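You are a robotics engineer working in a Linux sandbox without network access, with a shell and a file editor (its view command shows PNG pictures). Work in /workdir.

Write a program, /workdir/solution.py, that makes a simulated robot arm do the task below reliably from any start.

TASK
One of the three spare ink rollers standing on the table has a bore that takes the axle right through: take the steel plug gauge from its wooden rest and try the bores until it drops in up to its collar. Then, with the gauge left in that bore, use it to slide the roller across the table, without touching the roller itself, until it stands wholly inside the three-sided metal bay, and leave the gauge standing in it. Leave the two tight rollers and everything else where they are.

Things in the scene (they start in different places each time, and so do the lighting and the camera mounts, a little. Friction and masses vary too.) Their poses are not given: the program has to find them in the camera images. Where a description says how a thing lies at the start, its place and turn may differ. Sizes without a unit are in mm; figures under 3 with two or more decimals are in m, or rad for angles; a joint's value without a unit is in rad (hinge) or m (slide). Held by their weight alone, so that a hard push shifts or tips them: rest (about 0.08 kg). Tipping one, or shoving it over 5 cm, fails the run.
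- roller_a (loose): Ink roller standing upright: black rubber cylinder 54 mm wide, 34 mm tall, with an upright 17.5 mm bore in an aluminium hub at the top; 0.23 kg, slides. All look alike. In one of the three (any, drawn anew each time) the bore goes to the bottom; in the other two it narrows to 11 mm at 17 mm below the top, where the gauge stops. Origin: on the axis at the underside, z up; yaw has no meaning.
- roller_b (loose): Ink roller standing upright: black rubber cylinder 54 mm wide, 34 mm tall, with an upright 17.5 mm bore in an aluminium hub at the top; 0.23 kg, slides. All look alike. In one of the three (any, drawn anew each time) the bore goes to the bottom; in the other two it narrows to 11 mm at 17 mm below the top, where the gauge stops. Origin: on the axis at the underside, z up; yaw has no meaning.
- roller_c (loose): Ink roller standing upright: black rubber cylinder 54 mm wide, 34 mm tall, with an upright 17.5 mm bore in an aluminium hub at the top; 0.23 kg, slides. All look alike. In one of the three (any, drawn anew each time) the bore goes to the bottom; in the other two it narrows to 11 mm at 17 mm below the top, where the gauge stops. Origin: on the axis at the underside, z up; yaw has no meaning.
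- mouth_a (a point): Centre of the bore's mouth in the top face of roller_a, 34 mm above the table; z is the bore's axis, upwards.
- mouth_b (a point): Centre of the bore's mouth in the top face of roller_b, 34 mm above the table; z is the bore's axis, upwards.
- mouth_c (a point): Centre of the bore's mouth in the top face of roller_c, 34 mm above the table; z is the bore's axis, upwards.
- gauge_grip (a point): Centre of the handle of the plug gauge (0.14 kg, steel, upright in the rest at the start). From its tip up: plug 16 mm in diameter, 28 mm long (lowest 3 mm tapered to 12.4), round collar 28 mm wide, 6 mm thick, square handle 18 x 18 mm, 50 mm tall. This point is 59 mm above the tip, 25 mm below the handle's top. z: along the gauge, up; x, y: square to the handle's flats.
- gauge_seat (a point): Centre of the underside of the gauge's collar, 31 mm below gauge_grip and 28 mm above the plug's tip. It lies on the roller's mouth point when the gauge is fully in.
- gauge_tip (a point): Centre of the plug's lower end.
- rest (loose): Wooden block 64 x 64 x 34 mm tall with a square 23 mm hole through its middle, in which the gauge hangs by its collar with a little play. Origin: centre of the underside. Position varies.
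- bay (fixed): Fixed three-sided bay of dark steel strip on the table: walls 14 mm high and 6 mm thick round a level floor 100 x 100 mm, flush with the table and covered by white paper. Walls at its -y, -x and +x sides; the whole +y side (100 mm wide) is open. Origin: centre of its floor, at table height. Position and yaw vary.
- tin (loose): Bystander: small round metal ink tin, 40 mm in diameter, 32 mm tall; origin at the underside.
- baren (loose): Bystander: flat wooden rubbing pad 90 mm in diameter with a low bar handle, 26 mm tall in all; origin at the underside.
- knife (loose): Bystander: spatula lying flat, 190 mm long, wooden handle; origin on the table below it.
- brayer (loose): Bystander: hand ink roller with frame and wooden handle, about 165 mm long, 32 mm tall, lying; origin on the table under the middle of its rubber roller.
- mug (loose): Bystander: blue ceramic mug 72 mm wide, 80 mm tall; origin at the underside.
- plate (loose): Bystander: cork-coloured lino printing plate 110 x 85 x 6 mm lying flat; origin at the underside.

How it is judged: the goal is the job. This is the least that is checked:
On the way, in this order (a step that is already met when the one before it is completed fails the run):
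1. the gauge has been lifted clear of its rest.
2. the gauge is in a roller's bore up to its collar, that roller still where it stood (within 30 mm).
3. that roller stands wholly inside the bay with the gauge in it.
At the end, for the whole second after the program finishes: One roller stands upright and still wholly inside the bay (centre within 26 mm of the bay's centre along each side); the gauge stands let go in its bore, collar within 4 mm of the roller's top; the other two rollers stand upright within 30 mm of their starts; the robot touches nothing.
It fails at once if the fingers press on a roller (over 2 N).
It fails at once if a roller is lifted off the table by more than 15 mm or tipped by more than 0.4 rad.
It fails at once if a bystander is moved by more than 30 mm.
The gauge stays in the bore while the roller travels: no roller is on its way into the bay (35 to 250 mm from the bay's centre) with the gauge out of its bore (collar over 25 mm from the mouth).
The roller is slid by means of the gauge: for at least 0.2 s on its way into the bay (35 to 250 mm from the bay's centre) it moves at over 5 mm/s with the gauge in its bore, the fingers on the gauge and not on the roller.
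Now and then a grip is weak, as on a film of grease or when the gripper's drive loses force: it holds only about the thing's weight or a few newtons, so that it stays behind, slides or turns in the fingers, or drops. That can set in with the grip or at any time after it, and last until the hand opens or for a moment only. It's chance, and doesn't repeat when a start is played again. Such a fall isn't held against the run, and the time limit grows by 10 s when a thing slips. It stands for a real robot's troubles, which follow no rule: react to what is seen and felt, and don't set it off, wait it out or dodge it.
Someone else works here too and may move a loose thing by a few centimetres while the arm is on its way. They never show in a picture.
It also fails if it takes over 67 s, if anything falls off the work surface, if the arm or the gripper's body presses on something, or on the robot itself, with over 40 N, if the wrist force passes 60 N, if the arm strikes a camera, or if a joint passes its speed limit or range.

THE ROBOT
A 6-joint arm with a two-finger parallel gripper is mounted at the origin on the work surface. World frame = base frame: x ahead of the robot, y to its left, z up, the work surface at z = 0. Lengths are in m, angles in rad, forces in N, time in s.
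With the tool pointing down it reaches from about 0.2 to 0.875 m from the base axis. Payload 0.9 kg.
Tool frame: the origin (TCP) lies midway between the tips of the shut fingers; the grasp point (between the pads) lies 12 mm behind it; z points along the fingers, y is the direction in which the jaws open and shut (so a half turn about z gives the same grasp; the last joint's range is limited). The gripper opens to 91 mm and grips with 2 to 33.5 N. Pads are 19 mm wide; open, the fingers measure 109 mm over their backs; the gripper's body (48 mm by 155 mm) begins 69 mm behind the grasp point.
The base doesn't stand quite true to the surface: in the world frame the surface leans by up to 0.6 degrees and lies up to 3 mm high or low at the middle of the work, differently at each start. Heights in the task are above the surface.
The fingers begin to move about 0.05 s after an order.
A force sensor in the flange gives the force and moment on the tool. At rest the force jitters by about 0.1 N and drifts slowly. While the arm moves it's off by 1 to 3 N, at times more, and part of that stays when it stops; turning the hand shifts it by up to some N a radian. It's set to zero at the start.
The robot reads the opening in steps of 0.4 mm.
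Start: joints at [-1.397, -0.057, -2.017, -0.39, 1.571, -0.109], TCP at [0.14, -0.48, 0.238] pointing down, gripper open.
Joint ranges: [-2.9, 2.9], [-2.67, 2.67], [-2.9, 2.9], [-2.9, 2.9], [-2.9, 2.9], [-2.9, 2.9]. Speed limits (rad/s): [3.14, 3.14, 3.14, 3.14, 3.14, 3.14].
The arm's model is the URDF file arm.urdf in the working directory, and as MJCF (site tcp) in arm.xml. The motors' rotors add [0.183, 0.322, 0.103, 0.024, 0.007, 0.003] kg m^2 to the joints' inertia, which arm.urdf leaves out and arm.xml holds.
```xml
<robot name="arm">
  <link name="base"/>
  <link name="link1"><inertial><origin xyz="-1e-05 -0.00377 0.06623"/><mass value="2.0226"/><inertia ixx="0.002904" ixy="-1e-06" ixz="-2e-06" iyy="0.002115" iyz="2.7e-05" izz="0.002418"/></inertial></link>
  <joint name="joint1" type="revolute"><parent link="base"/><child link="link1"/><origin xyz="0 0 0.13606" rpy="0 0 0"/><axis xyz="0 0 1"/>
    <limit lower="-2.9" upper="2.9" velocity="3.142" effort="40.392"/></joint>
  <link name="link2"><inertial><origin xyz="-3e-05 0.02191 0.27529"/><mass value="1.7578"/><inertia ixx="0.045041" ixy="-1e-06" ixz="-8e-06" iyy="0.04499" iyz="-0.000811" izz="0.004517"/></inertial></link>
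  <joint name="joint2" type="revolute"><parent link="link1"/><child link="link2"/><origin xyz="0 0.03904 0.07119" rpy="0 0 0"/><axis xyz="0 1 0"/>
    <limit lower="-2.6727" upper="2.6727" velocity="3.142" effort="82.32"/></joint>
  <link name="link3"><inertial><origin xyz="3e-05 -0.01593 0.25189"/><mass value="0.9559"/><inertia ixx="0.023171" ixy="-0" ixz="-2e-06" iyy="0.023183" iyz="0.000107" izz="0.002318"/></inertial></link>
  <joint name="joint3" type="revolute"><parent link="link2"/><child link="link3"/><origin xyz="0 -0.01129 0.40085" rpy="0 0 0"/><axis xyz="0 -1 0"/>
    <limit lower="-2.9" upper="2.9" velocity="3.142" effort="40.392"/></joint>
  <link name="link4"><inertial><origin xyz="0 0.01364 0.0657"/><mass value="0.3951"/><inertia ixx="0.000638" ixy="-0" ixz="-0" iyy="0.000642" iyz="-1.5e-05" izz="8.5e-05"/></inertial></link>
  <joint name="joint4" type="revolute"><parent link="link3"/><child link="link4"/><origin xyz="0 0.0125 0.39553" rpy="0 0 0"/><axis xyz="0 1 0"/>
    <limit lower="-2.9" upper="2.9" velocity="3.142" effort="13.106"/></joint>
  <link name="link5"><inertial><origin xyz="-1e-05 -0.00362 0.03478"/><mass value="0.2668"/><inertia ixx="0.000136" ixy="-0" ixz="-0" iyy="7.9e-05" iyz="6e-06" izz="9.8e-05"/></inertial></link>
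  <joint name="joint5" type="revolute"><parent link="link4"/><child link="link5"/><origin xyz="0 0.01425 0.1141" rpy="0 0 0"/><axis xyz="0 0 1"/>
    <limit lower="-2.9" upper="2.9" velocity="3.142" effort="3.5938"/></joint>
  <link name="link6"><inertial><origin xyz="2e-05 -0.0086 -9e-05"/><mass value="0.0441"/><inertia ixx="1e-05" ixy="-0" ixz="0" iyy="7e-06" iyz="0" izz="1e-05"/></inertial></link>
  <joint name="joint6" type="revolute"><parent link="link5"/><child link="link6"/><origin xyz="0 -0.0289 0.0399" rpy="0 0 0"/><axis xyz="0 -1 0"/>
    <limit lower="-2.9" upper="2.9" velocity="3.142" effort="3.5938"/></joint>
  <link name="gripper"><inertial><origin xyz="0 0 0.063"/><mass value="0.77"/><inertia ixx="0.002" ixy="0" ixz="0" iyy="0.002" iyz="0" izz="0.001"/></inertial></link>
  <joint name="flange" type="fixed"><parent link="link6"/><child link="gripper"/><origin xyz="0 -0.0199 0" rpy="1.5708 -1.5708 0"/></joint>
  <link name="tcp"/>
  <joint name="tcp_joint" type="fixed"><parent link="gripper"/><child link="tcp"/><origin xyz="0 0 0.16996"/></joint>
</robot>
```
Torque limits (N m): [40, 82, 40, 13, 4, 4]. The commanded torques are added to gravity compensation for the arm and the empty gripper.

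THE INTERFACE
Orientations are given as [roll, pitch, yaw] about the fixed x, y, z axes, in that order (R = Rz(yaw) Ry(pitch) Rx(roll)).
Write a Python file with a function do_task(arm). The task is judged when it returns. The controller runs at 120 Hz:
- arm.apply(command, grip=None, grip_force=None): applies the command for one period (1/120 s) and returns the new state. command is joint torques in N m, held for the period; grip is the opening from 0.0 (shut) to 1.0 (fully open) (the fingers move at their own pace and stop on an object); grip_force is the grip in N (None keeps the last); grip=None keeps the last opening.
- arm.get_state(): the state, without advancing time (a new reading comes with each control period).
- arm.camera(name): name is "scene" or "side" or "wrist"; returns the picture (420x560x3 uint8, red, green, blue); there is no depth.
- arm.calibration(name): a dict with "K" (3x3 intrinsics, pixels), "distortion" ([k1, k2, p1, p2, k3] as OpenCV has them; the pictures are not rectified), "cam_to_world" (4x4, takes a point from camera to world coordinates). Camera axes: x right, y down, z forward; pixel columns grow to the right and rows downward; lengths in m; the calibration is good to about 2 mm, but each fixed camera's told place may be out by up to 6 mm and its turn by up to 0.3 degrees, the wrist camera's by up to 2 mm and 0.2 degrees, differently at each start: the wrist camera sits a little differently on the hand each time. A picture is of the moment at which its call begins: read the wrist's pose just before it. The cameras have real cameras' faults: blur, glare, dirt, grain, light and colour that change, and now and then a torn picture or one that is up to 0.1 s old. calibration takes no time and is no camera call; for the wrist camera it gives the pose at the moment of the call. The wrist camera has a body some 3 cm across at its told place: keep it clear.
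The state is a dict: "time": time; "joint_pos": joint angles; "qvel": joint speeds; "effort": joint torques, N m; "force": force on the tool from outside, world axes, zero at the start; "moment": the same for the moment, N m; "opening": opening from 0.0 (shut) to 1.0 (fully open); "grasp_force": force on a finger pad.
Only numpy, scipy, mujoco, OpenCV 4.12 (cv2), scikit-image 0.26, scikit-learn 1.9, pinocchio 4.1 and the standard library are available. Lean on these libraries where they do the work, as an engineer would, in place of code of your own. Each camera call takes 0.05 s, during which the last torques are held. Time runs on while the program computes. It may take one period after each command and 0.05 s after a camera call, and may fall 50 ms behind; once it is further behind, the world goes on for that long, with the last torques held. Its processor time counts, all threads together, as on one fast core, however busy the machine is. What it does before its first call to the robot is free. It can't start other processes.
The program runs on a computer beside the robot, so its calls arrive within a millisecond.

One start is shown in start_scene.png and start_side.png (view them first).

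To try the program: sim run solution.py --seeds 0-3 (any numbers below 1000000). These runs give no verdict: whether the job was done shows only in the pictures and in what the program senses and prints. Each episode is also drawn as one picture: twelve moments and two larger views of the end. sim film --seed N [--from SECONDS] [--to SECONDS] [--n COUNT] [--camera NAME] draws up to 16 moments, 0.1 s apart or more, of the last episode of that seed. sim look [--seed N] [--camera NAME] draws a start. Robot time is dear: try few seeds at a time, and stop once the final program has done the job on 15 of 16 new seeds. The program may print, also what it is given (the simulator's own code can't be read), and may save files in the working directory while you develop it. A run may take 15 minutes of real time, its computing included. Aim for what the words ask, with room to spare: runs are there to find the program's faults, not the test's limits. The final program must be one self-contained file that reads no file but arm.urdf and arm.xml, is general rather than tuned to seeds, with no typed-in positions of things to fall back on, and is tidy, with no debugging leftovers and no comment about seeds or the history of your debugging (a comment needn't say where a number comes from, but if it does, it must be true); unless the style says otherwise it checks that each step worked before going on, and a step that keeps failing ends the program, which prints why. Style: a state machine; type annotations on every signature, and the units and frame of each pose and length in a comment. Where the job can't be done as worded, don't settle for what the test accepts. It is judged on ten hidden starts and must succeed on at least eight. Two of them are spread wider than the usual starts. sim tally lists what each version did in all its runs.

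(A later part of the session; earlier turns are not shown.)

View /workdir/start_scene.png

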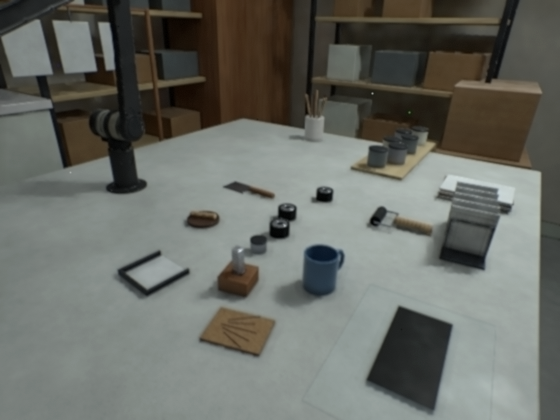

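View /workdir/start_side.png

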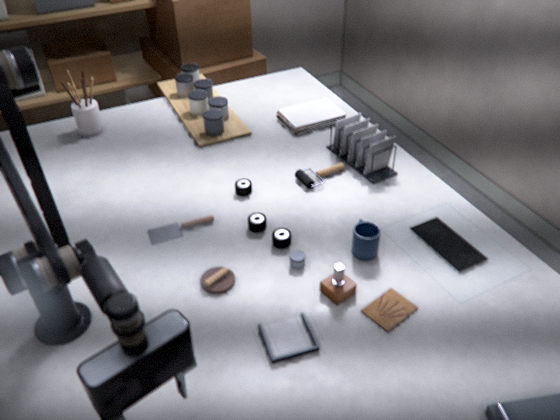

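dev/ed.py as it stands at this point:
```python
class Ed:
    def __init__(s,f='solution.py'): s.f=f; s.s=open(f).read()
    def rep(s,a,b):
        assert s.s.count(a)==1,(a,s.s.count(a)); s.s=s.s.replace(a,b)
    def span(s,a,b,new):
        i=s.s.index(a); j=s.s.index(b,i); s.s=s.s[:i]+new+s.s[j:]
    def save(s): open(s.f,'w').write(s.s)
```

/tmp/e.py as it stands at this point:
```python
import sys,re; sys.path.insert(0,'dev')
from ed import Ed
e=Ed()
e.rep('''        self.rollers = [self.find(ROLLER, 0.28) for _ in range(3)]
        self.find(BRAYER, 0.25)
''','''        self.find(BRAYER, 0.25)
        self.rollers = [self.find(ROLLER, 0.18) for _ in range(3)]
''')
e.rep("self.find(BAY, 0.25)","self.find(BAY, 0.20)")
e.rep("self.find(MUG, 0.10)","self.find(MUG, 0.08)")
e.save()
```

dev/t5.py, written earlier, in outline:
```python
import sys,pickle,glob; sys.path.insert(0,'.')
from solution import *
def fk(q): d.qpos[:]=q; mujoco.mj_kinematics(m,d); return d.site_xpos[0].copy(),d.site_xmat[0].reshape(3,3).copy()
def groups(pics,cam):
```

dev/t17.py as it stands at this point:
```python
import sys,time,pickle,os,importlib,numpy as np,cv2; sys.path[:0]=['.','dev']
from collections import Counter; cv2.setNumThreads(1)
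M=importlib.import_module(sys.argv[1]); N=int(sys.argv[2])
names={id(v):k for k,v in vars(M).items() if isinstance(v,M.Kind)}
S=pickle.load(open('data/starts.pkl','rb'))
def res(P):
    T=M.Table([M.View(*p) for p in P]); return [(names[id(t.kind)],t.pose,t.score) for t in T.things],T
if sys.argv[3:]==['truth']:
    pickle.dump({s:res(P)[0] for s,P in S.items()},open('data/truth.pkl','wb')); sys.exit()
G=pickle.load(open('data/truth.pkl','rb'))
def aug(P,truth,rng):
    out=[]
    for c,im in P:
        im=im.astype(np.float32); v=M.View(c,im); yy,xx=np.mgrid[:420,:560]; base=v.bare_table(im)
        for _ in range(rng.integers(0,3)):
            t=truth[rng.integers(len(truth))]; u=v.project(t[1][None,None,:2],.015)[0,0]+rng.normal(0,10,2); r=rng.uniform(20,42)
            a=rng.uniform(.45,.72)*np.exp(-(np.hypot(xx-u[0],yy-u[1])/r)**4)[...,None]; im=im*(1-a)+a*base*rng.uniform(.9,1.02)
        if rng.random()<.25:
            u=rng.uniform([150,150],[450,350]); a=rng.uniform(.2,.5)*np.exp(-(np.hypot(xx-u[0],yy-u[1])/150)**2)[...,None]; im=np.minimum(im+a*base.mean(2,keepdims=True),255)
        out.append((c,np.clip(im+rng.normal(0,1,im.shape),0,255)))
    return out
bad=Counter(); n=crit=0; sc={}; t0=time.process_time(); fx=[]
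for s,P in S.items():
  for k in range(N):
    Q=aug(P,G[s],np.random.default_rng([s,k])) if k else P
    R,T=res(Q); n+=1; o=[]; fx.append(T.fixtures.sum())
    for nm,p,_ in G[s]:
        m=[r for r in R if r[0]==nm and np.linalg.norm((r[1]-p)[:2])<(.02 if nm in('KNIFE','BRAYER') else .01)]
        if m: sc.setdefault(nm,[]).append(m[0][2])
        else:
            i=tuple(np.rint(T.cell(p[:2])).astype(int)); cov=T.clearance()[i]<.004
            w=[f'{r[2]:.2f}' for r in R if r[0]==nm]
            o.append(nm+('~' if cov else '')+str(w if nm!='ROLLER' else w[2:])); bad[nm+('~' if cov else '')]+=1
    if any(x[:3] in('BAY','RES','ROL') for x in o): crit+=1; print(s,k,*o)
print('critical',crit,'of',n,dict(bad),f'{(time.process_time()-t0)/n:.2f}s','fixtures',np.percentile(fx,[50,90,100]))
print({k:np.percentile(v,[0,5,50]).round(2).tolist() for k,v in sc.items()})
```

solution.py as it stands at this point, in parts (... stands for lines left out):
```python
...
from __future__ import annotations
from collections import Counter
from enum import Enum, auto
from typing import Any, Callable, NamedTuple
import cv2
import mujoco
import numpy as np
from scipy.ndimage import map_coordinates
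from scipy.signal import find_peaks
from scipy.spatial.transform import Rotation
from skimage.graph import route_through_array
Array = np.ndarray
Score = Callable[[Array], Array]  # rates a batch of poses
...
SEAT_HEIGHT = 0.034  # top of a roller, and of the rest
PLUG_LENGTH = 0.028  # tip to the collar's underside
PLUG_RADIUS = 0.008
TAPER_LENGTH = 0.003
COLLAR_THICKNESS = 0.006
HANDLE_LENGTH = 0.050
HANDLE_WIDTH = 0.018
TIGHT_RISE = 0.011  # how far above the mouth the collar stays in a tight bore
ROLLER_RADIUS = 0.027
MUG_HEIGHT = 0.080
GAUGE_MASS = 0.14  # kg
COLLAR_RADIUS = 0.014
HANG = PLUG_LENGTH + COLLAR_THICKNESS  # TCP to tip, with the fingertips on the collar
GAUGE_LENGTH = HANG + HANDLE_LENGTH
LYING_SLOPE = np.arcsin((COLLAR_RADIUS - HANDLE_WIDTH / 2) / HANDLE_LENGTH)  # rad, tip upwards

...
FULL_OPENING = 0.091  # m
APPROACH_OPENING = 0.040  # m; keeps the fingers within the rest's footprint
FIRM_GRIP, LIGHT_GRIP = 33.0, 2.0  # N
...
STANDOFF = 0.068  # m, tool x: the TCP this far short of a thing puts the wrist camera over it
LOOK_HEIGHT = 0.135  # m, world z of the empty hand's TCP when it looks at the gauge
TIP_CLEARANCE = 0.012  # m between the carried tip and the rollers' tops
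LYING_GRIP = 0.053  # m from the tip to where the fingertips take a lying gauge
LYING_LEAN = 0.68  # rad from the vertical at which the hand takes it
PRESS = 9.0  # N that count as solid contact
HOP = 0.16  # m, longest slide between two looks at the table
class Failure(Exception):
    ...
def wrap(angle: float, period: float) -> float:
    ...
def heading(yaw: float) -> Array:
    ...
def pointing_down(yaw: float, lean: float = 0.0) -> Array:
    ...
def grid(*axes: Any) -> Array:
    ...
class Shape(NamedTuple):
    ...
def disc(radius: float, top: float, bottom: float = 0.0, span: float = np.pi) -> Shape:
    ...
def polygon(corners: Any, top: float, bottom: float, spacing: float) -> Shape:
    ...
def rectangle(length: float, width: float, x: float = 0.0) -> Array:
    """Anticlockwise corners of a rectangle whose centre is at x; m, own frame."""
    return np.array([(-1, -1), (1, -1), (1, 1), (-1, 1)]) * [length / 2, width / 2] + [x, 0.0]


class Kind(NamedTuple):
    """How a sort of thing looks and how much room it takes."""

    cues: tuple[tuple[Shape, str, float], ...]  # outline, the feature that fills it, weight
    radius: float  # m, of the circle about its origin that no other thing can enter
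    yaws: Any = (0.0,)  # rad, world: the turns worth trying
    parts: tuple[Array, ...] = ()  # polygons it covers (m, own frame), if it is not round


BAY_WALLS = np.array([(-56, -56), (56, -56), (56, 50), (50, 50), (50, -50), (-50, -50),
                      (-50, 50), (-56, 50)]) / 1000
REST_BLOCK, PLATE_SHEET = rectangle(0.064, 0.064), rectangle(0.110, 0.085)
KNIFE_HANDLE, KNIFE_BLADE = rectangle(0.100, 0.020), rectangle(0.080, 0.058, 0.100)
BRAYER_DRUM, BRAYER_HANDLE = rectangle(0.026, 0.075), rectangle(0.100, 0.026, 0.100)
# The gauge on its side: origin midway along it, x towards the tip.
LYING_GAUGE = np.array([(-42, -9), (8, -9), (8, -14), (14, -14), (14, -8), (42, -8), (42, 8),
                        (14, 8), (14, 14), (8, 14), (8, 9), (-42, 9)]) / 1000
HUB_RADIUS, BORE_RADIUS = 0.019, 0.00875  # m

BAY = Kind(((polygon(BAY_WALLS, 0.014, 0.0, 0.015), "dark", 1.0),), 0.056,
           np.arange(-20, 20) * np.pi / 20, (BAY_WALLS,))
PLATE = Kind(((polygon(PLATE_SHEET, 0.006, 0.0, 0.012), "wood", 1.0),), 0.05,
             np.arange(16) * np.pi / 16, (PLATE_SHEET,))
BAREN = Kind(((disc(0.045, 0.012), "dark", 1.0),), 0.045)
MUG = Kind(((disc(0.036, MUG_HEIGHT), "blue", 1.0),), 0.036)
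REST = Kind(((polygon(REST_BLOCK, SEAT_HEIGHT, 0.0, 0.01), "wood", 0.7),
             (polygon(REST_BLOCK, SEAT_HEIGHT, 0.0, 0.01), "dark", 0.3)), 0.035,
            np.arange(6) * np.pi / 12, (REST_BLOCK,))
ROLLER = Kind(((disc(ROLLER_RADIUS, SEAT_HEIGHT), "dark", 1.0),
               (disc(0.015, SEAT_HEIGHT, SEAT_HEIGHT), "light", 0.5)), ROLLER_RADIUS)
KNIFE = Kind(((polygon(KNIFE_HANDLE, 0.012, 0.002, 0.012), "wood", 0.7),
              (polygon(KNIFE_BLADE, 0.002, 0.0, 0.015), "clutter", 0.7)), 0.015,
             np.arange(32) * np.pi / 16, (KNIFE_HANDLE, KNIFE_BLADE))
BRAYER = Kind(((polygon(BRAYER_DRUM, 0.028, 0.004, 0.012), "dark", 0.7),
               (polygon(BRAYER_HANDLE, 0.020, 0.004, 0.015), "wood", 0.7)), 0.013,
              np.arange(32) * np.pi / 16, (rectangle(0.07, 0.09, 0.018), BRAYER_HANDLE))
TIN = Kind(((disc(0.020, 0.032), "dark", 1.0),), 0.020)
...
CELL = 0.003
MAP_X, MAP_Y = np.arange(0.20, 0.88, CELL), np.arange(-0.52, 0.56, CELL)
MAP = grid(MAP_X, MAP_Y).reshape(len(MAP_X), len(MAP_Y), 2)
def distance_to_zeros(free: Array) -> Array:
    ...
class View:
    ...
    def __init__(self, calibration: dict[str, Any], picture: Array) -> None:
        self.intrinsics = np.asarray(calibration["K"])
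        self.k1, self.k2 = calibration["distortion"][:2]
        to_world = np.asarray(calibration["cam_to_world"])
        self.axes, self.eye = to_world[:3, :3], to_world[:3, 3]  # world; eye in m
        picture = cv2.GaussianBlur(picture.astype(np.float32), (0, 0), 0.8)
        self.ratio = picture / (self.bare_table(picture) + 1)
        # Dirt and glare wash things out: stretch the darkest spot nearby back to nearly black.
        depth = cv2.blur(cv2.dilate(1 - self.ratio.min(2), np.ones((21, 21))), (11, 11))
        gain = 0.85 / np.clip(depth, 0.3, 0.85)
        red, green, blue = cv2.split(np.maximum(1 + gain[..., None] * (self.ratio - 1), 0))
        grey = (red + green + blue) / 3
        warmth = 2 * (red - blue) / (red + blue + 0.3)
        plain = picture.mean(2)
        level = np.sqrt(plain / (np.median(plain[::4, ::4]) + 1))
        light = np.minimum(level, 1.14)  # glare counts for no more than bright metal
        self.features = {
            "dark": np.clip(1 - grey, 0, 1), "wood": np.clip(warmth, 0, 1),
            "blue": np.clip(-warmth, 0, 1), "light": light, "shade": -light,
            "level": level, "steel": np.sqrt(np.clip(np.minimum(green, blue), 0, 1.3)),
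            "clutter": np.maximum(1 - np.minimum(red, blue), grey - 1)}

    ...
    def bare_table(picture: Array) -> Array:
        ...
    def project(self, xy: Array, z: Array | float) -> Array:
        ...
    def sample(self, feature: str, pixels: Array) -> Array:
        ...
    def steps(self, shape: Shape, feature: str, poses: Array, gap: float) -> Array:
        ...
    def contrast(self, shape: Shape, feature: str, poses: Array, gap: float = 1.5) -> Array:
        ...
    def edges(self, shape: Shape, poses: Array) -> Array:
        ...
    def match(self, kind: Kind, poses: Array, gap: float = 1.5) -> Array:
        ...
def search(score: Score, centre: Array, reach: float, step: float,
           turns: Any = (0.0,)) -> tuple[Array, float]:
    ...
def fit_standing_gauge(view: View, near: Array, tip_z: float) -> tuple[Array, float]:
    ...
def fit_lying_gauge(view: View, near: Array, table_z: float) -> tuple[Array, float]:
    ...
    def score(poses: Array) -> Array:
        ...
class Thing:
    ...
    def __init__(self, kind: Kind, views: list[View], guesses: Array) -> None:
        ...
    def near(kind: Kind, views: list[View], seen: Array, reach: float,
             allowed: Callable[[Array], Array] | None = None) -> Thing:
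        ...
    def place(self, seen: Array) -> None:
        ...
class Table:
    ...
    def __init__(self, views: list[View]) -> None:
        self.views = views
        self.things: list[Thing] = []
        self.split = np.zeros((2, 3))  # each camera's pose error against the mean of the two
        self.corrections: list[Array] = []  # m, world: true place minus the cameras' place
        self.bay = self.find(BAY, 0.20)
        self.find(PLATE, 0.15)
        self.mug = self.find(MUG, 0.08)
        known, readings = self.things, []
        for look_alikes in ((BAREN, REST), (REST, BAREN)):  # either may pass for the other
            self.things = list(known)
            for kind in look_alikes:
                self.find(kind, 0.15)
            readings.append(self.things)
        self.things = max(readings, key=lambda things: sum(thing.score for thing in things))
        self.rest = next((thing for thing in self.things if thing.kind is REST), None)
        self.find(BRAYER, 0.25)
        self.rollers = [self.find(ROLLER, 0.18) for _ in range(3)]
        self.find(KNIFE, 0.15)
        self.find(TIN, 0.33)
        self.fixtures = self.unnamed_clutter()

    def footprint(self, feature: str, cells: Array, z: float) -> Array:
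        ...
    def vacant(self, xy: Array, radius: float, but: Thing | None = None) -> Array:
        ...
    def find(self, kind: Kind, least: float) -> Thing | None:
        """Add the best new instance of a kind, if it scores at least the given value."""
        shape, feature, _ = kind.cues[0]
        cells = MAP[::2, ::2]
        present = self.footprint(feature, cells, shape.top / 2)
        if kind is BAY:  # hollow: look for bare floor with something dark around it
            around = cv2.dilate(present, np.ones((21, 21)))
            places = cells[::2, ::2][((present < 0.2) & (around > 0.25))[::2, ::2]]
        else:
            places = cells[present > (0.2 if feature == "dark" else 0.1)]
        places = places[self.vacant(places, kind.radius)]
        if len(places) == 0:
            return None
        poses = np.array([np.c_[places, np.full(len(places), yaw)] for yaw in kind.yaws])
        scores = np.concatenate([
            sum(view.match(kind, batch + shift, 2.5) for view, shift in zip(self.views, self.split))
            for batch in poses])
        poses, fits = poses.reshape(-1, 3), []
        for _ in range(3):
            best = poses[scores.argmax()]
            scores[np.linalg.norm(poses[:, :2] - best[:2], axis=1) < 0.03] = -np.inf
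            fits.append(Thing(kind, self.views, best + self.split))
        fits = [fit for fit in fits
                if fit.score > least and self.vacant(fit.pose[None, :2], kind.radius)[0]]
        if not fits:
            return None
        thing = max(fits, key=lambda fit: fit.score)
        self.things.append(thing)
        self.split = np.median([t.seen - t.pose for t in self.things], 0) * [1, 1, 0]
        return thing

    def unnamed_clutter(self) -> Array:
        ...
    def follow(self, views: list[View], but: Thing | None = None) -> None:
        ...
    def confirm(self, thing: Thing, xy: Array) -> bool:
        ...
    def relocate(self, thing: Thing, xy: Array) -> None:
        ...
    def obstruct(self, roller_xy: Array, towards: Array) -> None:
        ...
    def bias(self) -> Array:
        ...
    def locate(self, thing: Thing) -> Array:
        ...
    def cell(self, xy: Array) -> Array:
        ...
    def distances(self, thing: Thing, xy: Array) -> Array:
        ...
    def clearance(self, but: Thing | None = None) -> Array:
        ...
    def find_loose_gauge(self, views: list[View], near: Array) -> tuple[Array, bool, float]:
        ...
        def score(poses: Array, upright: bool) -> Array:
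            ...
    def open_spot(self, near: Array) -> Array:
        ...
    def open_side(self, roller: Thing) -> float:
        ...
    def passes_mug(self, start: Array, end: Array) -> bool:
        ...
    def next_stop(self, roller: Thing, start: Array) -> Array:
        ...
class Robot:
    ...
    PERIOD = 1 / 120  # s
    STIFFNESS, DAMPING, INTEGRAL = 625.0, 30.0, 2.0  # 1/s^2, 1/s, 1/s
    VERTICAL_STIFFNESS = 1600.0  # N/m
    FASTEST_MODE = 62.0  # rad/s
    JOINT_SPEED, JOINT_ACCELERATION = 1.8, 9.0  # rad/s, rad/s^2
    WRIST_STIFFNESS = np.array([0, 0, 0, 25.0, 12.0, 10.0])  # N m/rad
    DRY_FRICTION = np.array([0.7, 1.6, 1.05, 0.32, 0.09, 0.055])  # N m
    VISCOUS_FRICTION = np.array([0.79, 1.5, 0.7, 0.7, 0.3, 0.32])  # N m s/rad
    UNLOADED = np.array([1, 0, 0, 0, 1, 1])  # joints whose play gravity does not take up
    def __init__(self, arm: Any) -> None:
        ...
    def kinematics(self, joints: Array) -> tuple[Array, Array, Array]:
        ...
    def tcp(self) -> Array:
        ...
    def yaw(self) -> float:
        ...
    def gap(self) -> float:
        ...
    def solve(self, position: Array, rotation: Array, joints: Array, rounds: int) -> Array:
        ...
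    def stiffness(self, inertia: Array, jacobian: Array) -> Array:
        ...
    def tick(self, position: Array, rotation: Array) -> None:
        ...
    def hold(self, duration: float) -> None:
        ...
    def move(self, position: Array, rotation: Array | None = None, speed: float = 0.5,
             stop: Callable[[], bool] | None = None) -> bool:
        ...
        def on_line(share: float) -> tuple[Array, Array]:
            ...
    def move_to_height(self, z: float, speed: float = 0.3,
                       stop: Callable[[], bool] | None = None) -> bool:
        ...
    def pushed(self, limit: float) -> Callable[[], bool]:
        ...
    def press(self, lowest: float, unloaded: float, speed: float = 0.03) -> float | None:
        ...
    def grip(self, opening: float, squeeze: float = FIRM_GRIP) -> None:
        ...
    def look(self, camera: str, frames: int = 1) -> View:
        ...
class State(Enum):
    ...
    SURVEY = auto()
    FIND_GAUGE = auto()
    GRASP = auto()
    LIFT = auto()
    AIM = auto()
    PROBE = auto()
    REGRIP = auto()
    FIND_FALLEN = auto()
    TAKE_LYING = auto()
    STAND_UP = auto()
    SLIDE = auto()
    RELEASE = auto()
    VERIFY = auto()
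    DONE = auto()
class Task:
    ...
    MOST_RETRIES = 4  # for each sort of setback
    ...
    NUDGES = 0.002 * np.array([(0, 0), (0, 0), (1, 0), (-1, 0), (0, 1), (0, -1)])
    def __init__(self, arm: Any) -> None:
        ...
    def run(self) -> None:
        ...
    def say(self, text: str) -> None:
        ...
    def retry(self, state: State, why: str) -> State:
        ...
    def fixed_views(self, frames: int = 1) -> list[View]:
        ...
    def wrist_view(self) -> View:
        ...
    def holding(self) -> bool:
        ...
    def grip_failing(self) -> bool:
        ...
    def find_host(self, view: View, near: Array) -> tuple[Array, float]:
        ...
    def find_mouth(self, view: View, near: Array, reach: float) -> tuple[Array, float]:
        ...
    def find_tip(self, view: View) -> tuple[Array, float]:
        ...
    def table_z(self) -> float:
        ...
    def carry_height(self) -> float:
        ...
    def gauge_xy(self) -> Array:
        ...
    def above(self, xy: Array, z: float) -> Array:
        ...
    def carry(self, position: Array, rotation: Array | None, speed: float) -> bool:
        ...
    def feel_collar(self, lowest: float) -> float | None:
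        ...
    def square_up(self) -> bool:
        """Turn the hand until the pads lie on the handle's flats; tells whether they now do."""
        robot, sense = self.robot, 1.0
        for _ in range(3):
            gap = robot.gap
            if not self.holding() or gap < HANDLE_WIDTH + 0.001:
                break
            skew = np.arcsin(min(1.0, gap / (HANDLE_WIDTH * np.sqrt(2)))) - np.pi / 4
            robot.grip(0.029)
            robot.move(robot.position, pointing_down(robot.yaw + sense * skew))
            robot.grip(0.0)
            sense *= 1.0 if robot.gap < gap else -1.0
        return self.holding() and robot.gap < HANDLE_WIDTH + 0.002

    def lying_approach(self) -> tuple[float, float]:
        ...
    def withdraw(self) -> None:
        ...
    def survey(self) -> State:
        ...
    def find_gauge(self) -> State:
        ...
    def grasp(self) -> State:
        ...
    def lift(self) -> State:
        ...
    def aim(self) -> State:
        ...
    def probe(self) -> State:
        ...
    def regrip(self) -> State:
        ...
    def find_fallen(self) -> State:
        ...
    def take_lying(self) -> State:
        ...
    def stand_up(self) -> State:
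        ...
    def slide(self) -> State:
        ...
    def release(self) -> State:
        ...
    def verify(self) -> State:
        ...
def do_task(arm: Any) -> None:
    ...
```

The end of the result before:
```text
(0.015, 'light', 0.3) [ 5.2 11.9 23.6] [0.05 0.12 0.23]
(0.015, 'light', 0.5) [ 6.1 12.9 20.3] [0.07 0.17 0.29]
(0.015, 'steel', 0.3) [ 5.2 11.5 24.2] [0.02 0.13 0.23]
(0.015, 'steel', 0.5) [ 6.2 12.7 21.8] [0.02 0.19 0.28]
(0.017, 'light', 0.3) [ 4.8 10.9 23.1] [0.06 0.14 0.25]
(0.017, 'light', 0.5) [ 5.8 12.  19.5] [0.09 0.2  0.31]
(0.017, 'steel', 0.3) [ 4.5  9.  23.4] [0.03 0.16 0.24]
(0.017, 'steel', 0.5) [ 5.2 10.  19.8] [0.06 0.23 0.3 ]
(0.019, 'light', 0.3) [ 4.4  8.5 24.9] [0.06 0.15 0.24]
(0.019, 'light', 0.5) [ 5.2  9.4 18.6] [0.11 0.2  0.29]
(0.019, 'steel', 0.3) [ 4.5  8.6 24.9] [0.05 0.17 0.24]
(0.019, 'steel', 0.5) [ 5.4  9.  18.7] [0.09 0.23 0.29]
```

```bash
cd /workdir && cat > /tmp/e.py <<'E'
import sys,re; sys.path.insert(0,'dev')
from ed import Ed
e=Ed()
e.rep("HUB_RADIUS, BORE_RADIUS = 0.019, 0.00875  # m\n","")
e.rep("ROLLER_RADIUS = 0.027\n","ROLLER_RADIUS, HUB_RADIUS, BORE_RADIUS = 0.027, 0.019, 0.00875\n")
e.rep("(disc(0.015, SEAT_HEIGHT","(disc(HUB_RADIUS, SEAT_HEIGHT")
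e.rep("self.find(TIN, 0.33)","self.find(TIN, 0.25)")
e.save()
E
python /tmp/e.py; export OMP_NUM_THREADS=1 OPENBLAS_NUM_THREADS=1; python dev/t17.py solution 1 truth; python - <<'E'
import pickle
G=pickle.load(open('/workdir/data/truth.pkl','rb'))
print([(s,[ ((p[:2]*1e3).round().tolist(),round(v,2)) for n,p,v in R if n=='TIN']) for s,R in G.items() if s in(2,3,5,10,29,33)], {len(R) for R in G.values()})
E
sed -i "s/(.02 if nm in('KNIFE','BRAYER') else .01)/(.02 if nm in('KNIFE','BRAYER','ROLLER') else .01)/" dev/t17.py; python dev/t17.py solution 4; python dev/t4.py | cut -d'|' -f2
```

View /workdir/m.png

```text
[(2, [([606.0, -42.0], 0.28)]), (3, [([559.0, -75.0], 0.28)]), (5, [([573.0, -34.0], 0.3)]), (10, [([542.0, -66.0], 0.32)]), (29, [([556.0, -87.0], 0.33)]), (33, [([552.0, -58.0], 0.34)])] {10, 11}
29 2 ROLLER['0.24']
critical 1 of 168 {'TIN~': 2, 'MUG~': 1, 'ROLLER': 1} 2.99s fixtures [2300.5 3386.9 5354. ]
{'BAY': [0.39, 0.42, 0.45], 'PLATE': [0.37, 0.41, 0.44], 'MUG': [0.1, 0.18, 0.25], 'BAREN': [0.38, 0.4, 0.44], 'REST': [0.24, 0.26, 0.33], 'BRAYER': [0.38, 0.46, 0.51], 'ROLLER': [0.3, 0.38, 0.48], 'KNIFE': [0.26, 0.35, 0.54], 'TIN': [0.28, 0.3, 0.41]}
 next [0.   0.18 0.22] 2.7s [(3, 18), (5, 21), (4, 21)]
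 next [0.16 0.19 0.22] 2.9s [(6, 11), (3, 18), (5, 18)]
 next [0.12 0.19 0.28] 3.5s [(4, 20), (3, 20), (4, 20)]
 next [0.   0.21 0.25] 3.4s [(3, 18), (4, 18), (4, 18)]
 next [0.   0.23 0.28] 3.1s [(3, 19), (4, 20), (4, 20)]
 next [0.   0.21 0.37] 2.9s [(4, 20), (4, 20), (5, 18)]
 next [0.14 0.15 0.24] 3.6s [(3, 19), (4, 12), (5, 7)]
 next [0.   0.21 0.23] 3.7s [(3, 18), (4, 18), (4, 19)]
 next [0.   0.23 0.22] 3.7s [(4, 17), (5, 18), (6, 18)]
 next [0.04 0.26 0.31] 4.6s [(6, 18), (4, 18), (3, 18)]
 next [0.   0.18 0.2 ] 3.5s [(6, 18), (3, 21), (4, 11)]
 next [0.   0.21 0.22] 3.0s [(4, 18), (5, 11), (3, 20)]
 next [0.07 0.13 0.21] 3.6s [(4, 16), (3, 18), (5, 17)]
 next [0.   0.18 0.25] 3.4s [(5, 20), (4, 18), (3, 18)]
 next [0.   0.18 0.21] 3.1s [(4, 18), (4, 18), (5, 18)]
 next [0.   0.22 0.23] 3.4s [(4, 18), (5, 18), (3, 19)]
 next [0.08 0.24 0.32] 4.0s [(3, 20), (5, 18), (5, 18)]
 next [0.   0.   0.18] 3.2s [(4, 14), (5, 14), (3, 14)]
 next [0.   0.17 0.22] 4.4s [(3, 20), (4, 9), (5, 10)]
 next [0.   0.   0.21] 3.5s [(4, 12), (5, 18), (6, 18)]
```

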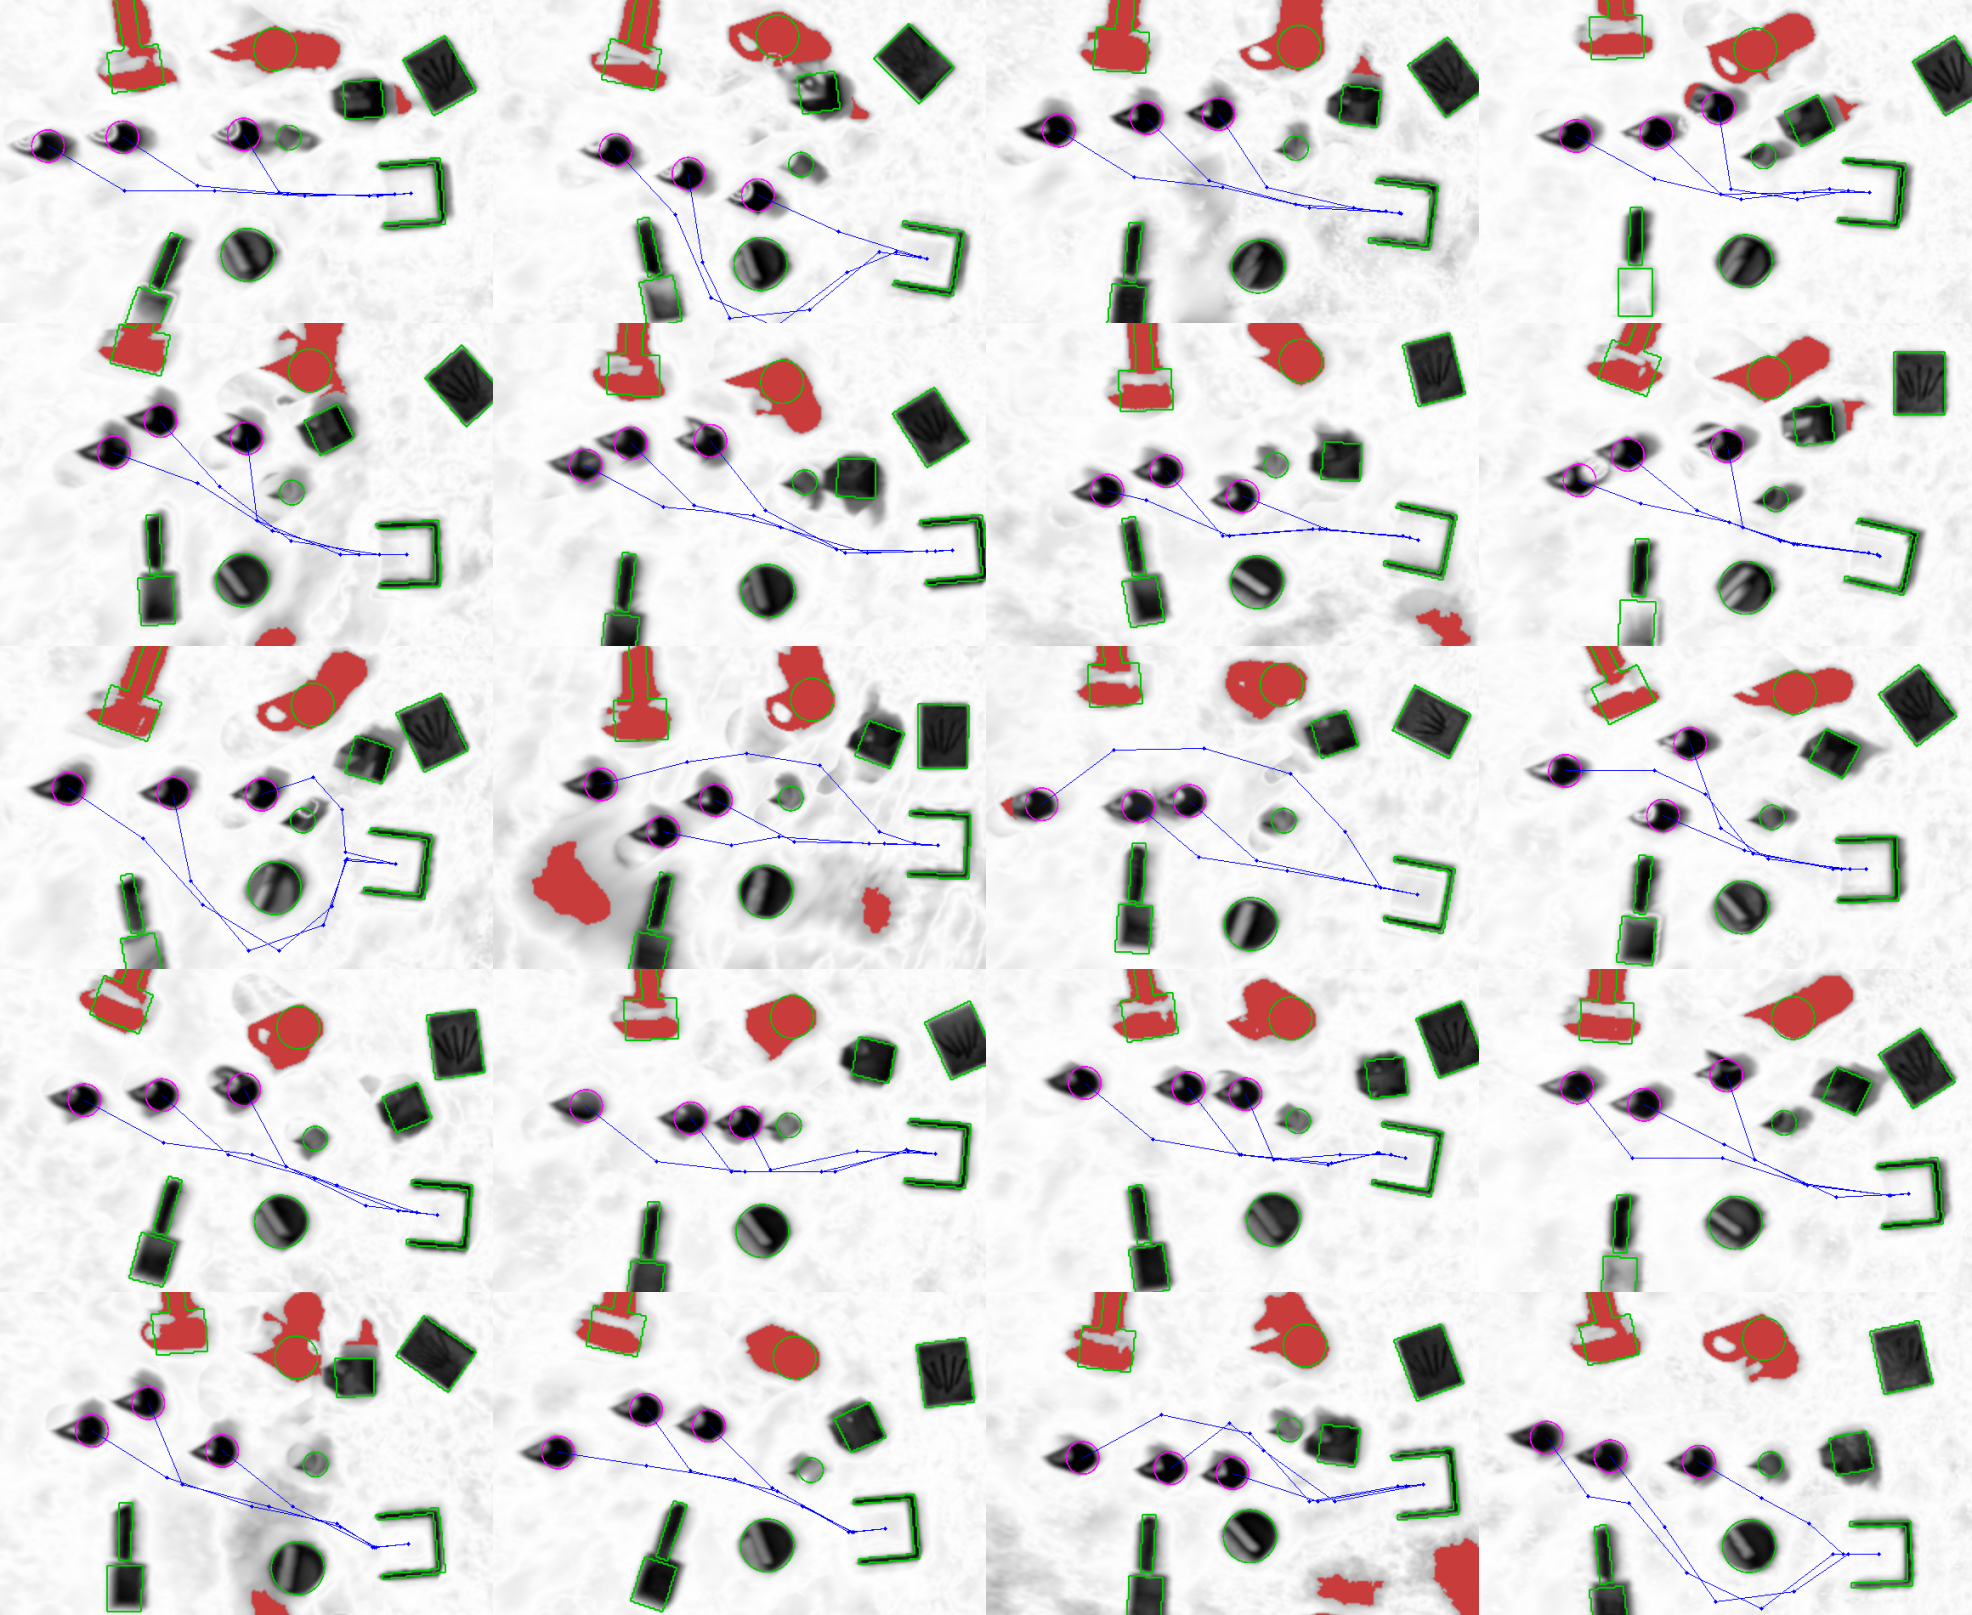

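```bash
cd /workdir && cat > /tmp/e.py <<'E'
import sys,re; sys.path.insert(0,'dev')
from ed import Ed
e=Ed()
e.rep('''            "clutter": np.maximum(1 - np.minimum(red, blue), grey - 1)}''','''            "clutter": np.maximum(1 - self.ratio[..., ::2].min(2), self.ratio.mean(2) - 1)}''')
e.save()
E
python /tmp/e.py; export OMP_NUM_THREADS=1 OPENBLAS_NUM_THREADS=1; python - <<'E'
import pickle
G=pickle.load(open('/workdir/data/truth.pkl','rb'))
print([(s,[n for n,p,v in R]) for s,R in G.items() if len(R)<11])
E
python dev/t17.py solution 2
cat > dev/t20.py <<'E'
import sys; sys.path.insert(0,'dev')
from t5 import *
import solution as N, sol_v1 as O
for f in sorted(glob.glob('data/[abghk]_*.pk')):
    log,pics=pickle.load(open(f,'rb')); g=groups(pics,'wrist')[0]; p,R=fk(g[1][3]['joint_pos']); near=np.r_[p[:2]+STANDOFF*R[:2,0],np.arctan2(R[1,0],R[0,0])]; o=[]
    for M in (O,N):
        v=M.View(g[1][2],np.median([q[4] for q in g],0))
        h,s=M.search(lambda P:v.match(M.REST,P,3.),near,.051,.003,np.arange(-3,4)*.2)
        H=M.polygon(M.rectangle(.018,.018),.09,.09,.003); a,s2=M.search(lambda P:v.contrast(H,'steel',P,2.5),h,.008,.001,np.arange(-8,8)*.1); o.append((h,s,a,s2))
    print(f[5:-3],(o[1][0]-o[0][0])*1e3,f'{o[0][1]:.2f}>{o[1][1]:.2f}',(o[1][2]-o[0][2])*1e3,f'{o[0][3]:.2f}>{o[1][3]:.2f}')
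E
python dev/t20.py
```

```text
[(0, ['BAY', 'PLATE', 'MUG', 'BAREN', 'REST', 'BRAYER', 'ROLLER', 'ROLLER', 'ROLLER', 'KNIFE'])]
critical 0 of 84 {'KNIFE': 1} 4.71s fixtures [1944.  2358.6 2849. ]
{'BAY': [0.39, 0.42, 0.45], 'PLATE': [0.37, 0.41, 0.44], 'MUG': [0.15, 0.18, 0.26], 'BAREN': [0.4, 0.4, 0.44], 'REST': [0.24, 0.26, 0.33], 'BRAYER': [0.45, 0.46, 0.52], 'ROLLER': [0.3, 0.38, 0.48], 'KNIFE': [0.23, 0.3, 0.48], 'TIN': [0.28, 0.3, 0.41]}
a_00 [0. 0. 0.] 0.43>0.47 [-0.1  0.   6.4] 0.39>0.39
a_01 [0. 0. 0.] 0.32>0.32 [0. 0. 0.] 0.37>0.37
a_02 [0. 0. 0.] 0.45>0.47 [-0.  0.  0.] 0.40>0.41
a_03 [0. 0. 0.] 0.45>0.45 [0. 0. 0.] 0.54>0.54
a_04 [0. 0. 0.] 0.49>0.52 [0. 0. 0.] 0.39>0.39
a_05 [0. 0. 0.] 0.25>0.25 [0. 0. 0.] 0.44>0.44
a_06 [0.1 0.  0. ] 0.43>0.46 [0.  0.  6.4] 0.37>0.37
a_07 [0. 0. 0.] 0.47>0.47 [0. 0. 0.] 0.47>0.47
a_08 [0. 0. 0.] 0.47>0.48 [ 0.1 -0.   0. ] 0.38>0.38
a_09 [0. 0. 0.] 0.39>0.44 [-0.1 -0.1 -6.4] 0.37>0.40
a_10 [  0.   -0.2 -12.8] 0.39>0.44 [-0.  -0.1  0. ] 0.38>0.40
a_11 [0. 0. 0.] 0.47>0.49 [ -0.1  -0.1 -12.8] 0.39>0.40
b_22 [0. 0. 0.] 0.30>0.30 [0. 0. 0.] 0.48>0.48
b_23 [-0.3  0.1  6.4] 0.31>0.39 [ 0.1 -0.2  3.2] 0.34>0.37
b_24 [ -0.2   0.  -12.8] 0.37>0.44 [ 0.  -0.   0.8] 0.36>0.38
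b_25 [0. 0. 0.] 0.39>0.39 [0. 0. 0.] 0.50>0.50
b_26 [0. 0. 0.] 0.45>0.50 [ -0.1   0.1 -12.8] 0.35>0.38
b_27 [0. 0. 0.] 0.40>0.45 [-0.1  0.1  0. ] 0.36>0.37
b_28 [0. 0. 0.] 0.36>0.38 [0. 0. 0.] 0.41>0.41
b_29 [-0.1  0.   0. ] 0.38>0.39 [-0.  0.  0.] 0.40>0.41
g_08 [0. 0. 0.] 0.42>0.43 [0. 0. 0.] 0.44>0.44
g_33 [0. 0. 0.] 0.44>0.44 [0. 0. 0.] 0.54>0.54
g_34 [0. 0. 0.] 0.45>0.47 [0. 0. 0.] 0.45>0.45
g_35 [ 0.   0.  12.8] 0.31>0.36 [-0.1  0.1 -1.6] 0.38>0.39
h_105 [0. 0. 0.] 0.41>0.45 [ 0.1 -0.1  6.4] 0.39>0.40
h_109 [0. 0. 0.] 0.49>0.49 [0. 0. 0.] 0.53>0.53
k_36 [0. 0. 0.] 0.50>0.50 [-0.1  0.1  0. ] 0.42>0.42
k_38 [0. 0. 0.] 0.41>0.41 [0. 0. 0.] 0.51>0.51
```

```bash
cd /workdir && cat > dev/t21.py <<'E'
import sys; sys.argv=['','solution','0']
src=open('dev/t17.py').read(); exec(src[:src.index('bad=Counter()')])
R,T=res(S[0]); print([(n,(p*1e3).round(),round(v,2)) for n,p,v in R][-3:], T.split)
xy=np.array([.525,-.046]); i=tuple(np.rint(T.cell(xy)).astype(int)); print('clear',T.clearance()[i])
t=M.Thing(M.TIN,T.views,np.r_[xy,0]+T.split); print(t.seen,t.score,[v.match(M.TIN,p[None]) for v,p in zip(T.views,t.seen)])
print(T.footprint('dark',M.MAP,.016)[i[0]-6:i[0]+7:2,i[1]-6:i[1]+7:2].round(2))
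x=T.find(M.TIN,-1); print(x.pose,x.score)
E
python dev/t21.py
```

```text
[('ROLLER', array([609., 257.,   0.]), 0.4), ('ROLLER', array([576., 354.,   0.]), 0.36), ('KNIFE', array([ 405.,  257., 3387.]), 0.25)] [[-0.002934  0.005721  0.      ]
 [ 0.002934 -0.005721  0.      ]]
clear 0.0
[[ 0.519978 -0.039199  0.      ]
 [ 0.530022 -0.052153  0.      ]] 0.4004276543855667 [array([0.3549397], dtype=float32), array([0.4459156], dtype=float32)]
[[0.03 0.2  0.47 0.21 0.   0.   0.  ]
 [0.28 0.57 0.23 0.   0.   0.   0.  ]
 [0.56 0.51 0.06 0.   0.   0.   0.  ]
 [0.54 0.57 0.17 0.   0.   0.   0.08]
 [0.54 0.57 0.48 0.19 0.14 0.46 0.7 ]
 [0.53 0.57 0.69 0.64 0.74 0.74 0.45]
 [0.34 0.38 0.59 0.78 0.64 0.32 0.06]]
[0.417428 0.22364  0.      ] 0.24031303077936172
```

```bash
cd /workdir && python - <<'E'
import sys; sys.path.insert(0,'dev')
from ed import Ed
e=Ed(); e.rep("        for _ in range(3):\n            best","        for _ in range(5):\n            best"); e.save()
E
export OMP_NUM_THREADS=1 OPENBLAS_NUM_THREADS=1; python dev/t21.py | head -3; python dev/t17.py solution 2; sed -n 165,190p solution.py; sed -n 318,345p solution.py; awk 'length>100' solution.py
```

```text
[('ROLLER', array([576., 354.,   0.]), 0.36), ('KNIFE', array([ 405.,  257., 3387.]), 0.25), ('TIN', array([525., -46.,   0.]), 0.4)] [[-0.003552  0.006324  0.      ]
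 [ 0.003552 -0.006324  0.      ]]
clear -0.019030670334715782
critical 0 of 84 {'KNIFE': 1} 5.28s fixtures [1944.  2358.6 2849. ]
{'BAY': [0.39, 0.42, 0.45], 'PLATE': [0.37, 0.41, 0.44], 'MUG': [0.15, 0.18, 0.26], 'BAREN': [0.4, 0.4, 0.44], 'REST': [0.24, 0.26, 0.33], 'BRAYER': [0.45, 0.46, 0.52], 'ROLLER': [0.3, 0.38, 0.48], 'KNIFE': [0.23, 0.3, 0.48], 'TIN': [0.28, 0.3, 0.41]}
    """A calibrated picture, turned into features that do not depend on the lighting."""

    def __init__(self, calibration: dict[str, Any], picture: Array) -> None:
        self.intrinsics = np.asarray(calibration["K"])
        self.k1, self.k2 = calibration["distortion"][:2]
        to_world = np.asarray(calibration["cam_to_world"])
        self.axes, self.eye = to_world[:3, :3], to_world[:3, 3]  # world; eye in m
        picture = cv2.GaussianBlur(picture.astype(np.float32), (0, 0), 0.8)
        self.ratio = picture / (self.bare_table(picture) + 1)
        # Dirt and glare wash things out: stretch the darkest spot nearby back to nearly black.
        depth = cv2.blur(cv2.dilate(1 - self.ratio.min(2), np.ones((21, 21))), (11, 11))
        gain = 0.85 / np.clip(depth, 0.3, 0.85)
        red, green, blue = cv2.split(np.maximum(1 + gain[..., None] * (self.ratio - 1), 0))
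        grey = (red + green + blue) / 3
        warmth = 2 * (red - blue) / (red + blue + 0.3)
        plain = picture.mean(2)
        level = np.sqrt(plain / (np.median(plain[::4, ::4]) + 1))
        light = np.minimum(level, 1.14)  # glare counts for no more than bright metal
        self.features = {
            "dark": np.clip(1 - grey, 0, 1), "wood": np.clip(warmth, 0, 1),
            "blue": np.clip(-warmth, 0, 1), "light": light, "shade": -light,
            "level": level, "steel": np.sqrt(np.clip(np.minimum(green, blue), 0, 1.3)),
            "clutter": np.maximum(1 - self.ratio[..., ::2].min(2), self.ratio.mean(2) - 1)}

    @staticmethod
    def bare_table(picture: Array) -> Array:
class Table:
    """What stands where, from the fixed cameras."""

    def __init__(self, views: list[View]) -> None:
        self.views = views
        self.things: list[Thing] = []
        self.split = np.zeros((2, 3))  # each camera's pose error against the mean of the two
        self.corrections: list[Array] = []  # m, world: true place minus the cameras' place
        self.bay = self.find(BAY, 0.20)
        self.find(PLATE, 0.15)
        self.mug = self.find(MUG, 0.08)
        known, readings = self.things, []
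        for look_alikes in ((BAREN, REST), (REST, BAREN)):  # either may pass for the other
            self.things = list(known)
            for kind in look_alikes:
                self.find(kind, 0.15)
            readings.append(self.things)
        self.things = max(readings, key=lambda things: sum(thing.score for thing in things))
        self.rest = next((thing for thing in self.things if thing.kind is REST), None)
        self.find(BRAYER, 0.25)
        self.rollers = [self.find(ROLLER, 0.18) for _ in range(3)]
        self.find(KNIFE, 0.15)
        self.find(TIN, 0.25)
        self.fixtures = self.unnamed_clutter()

    def footprint(self, feature: str, cells: Array, z: float) -> Array:
        """How much of a feature both cameras see at cells (m, world) at a height z (m)."""
        return np.min([view.sample(feature, view.project(cells + shift[:2], z))
```

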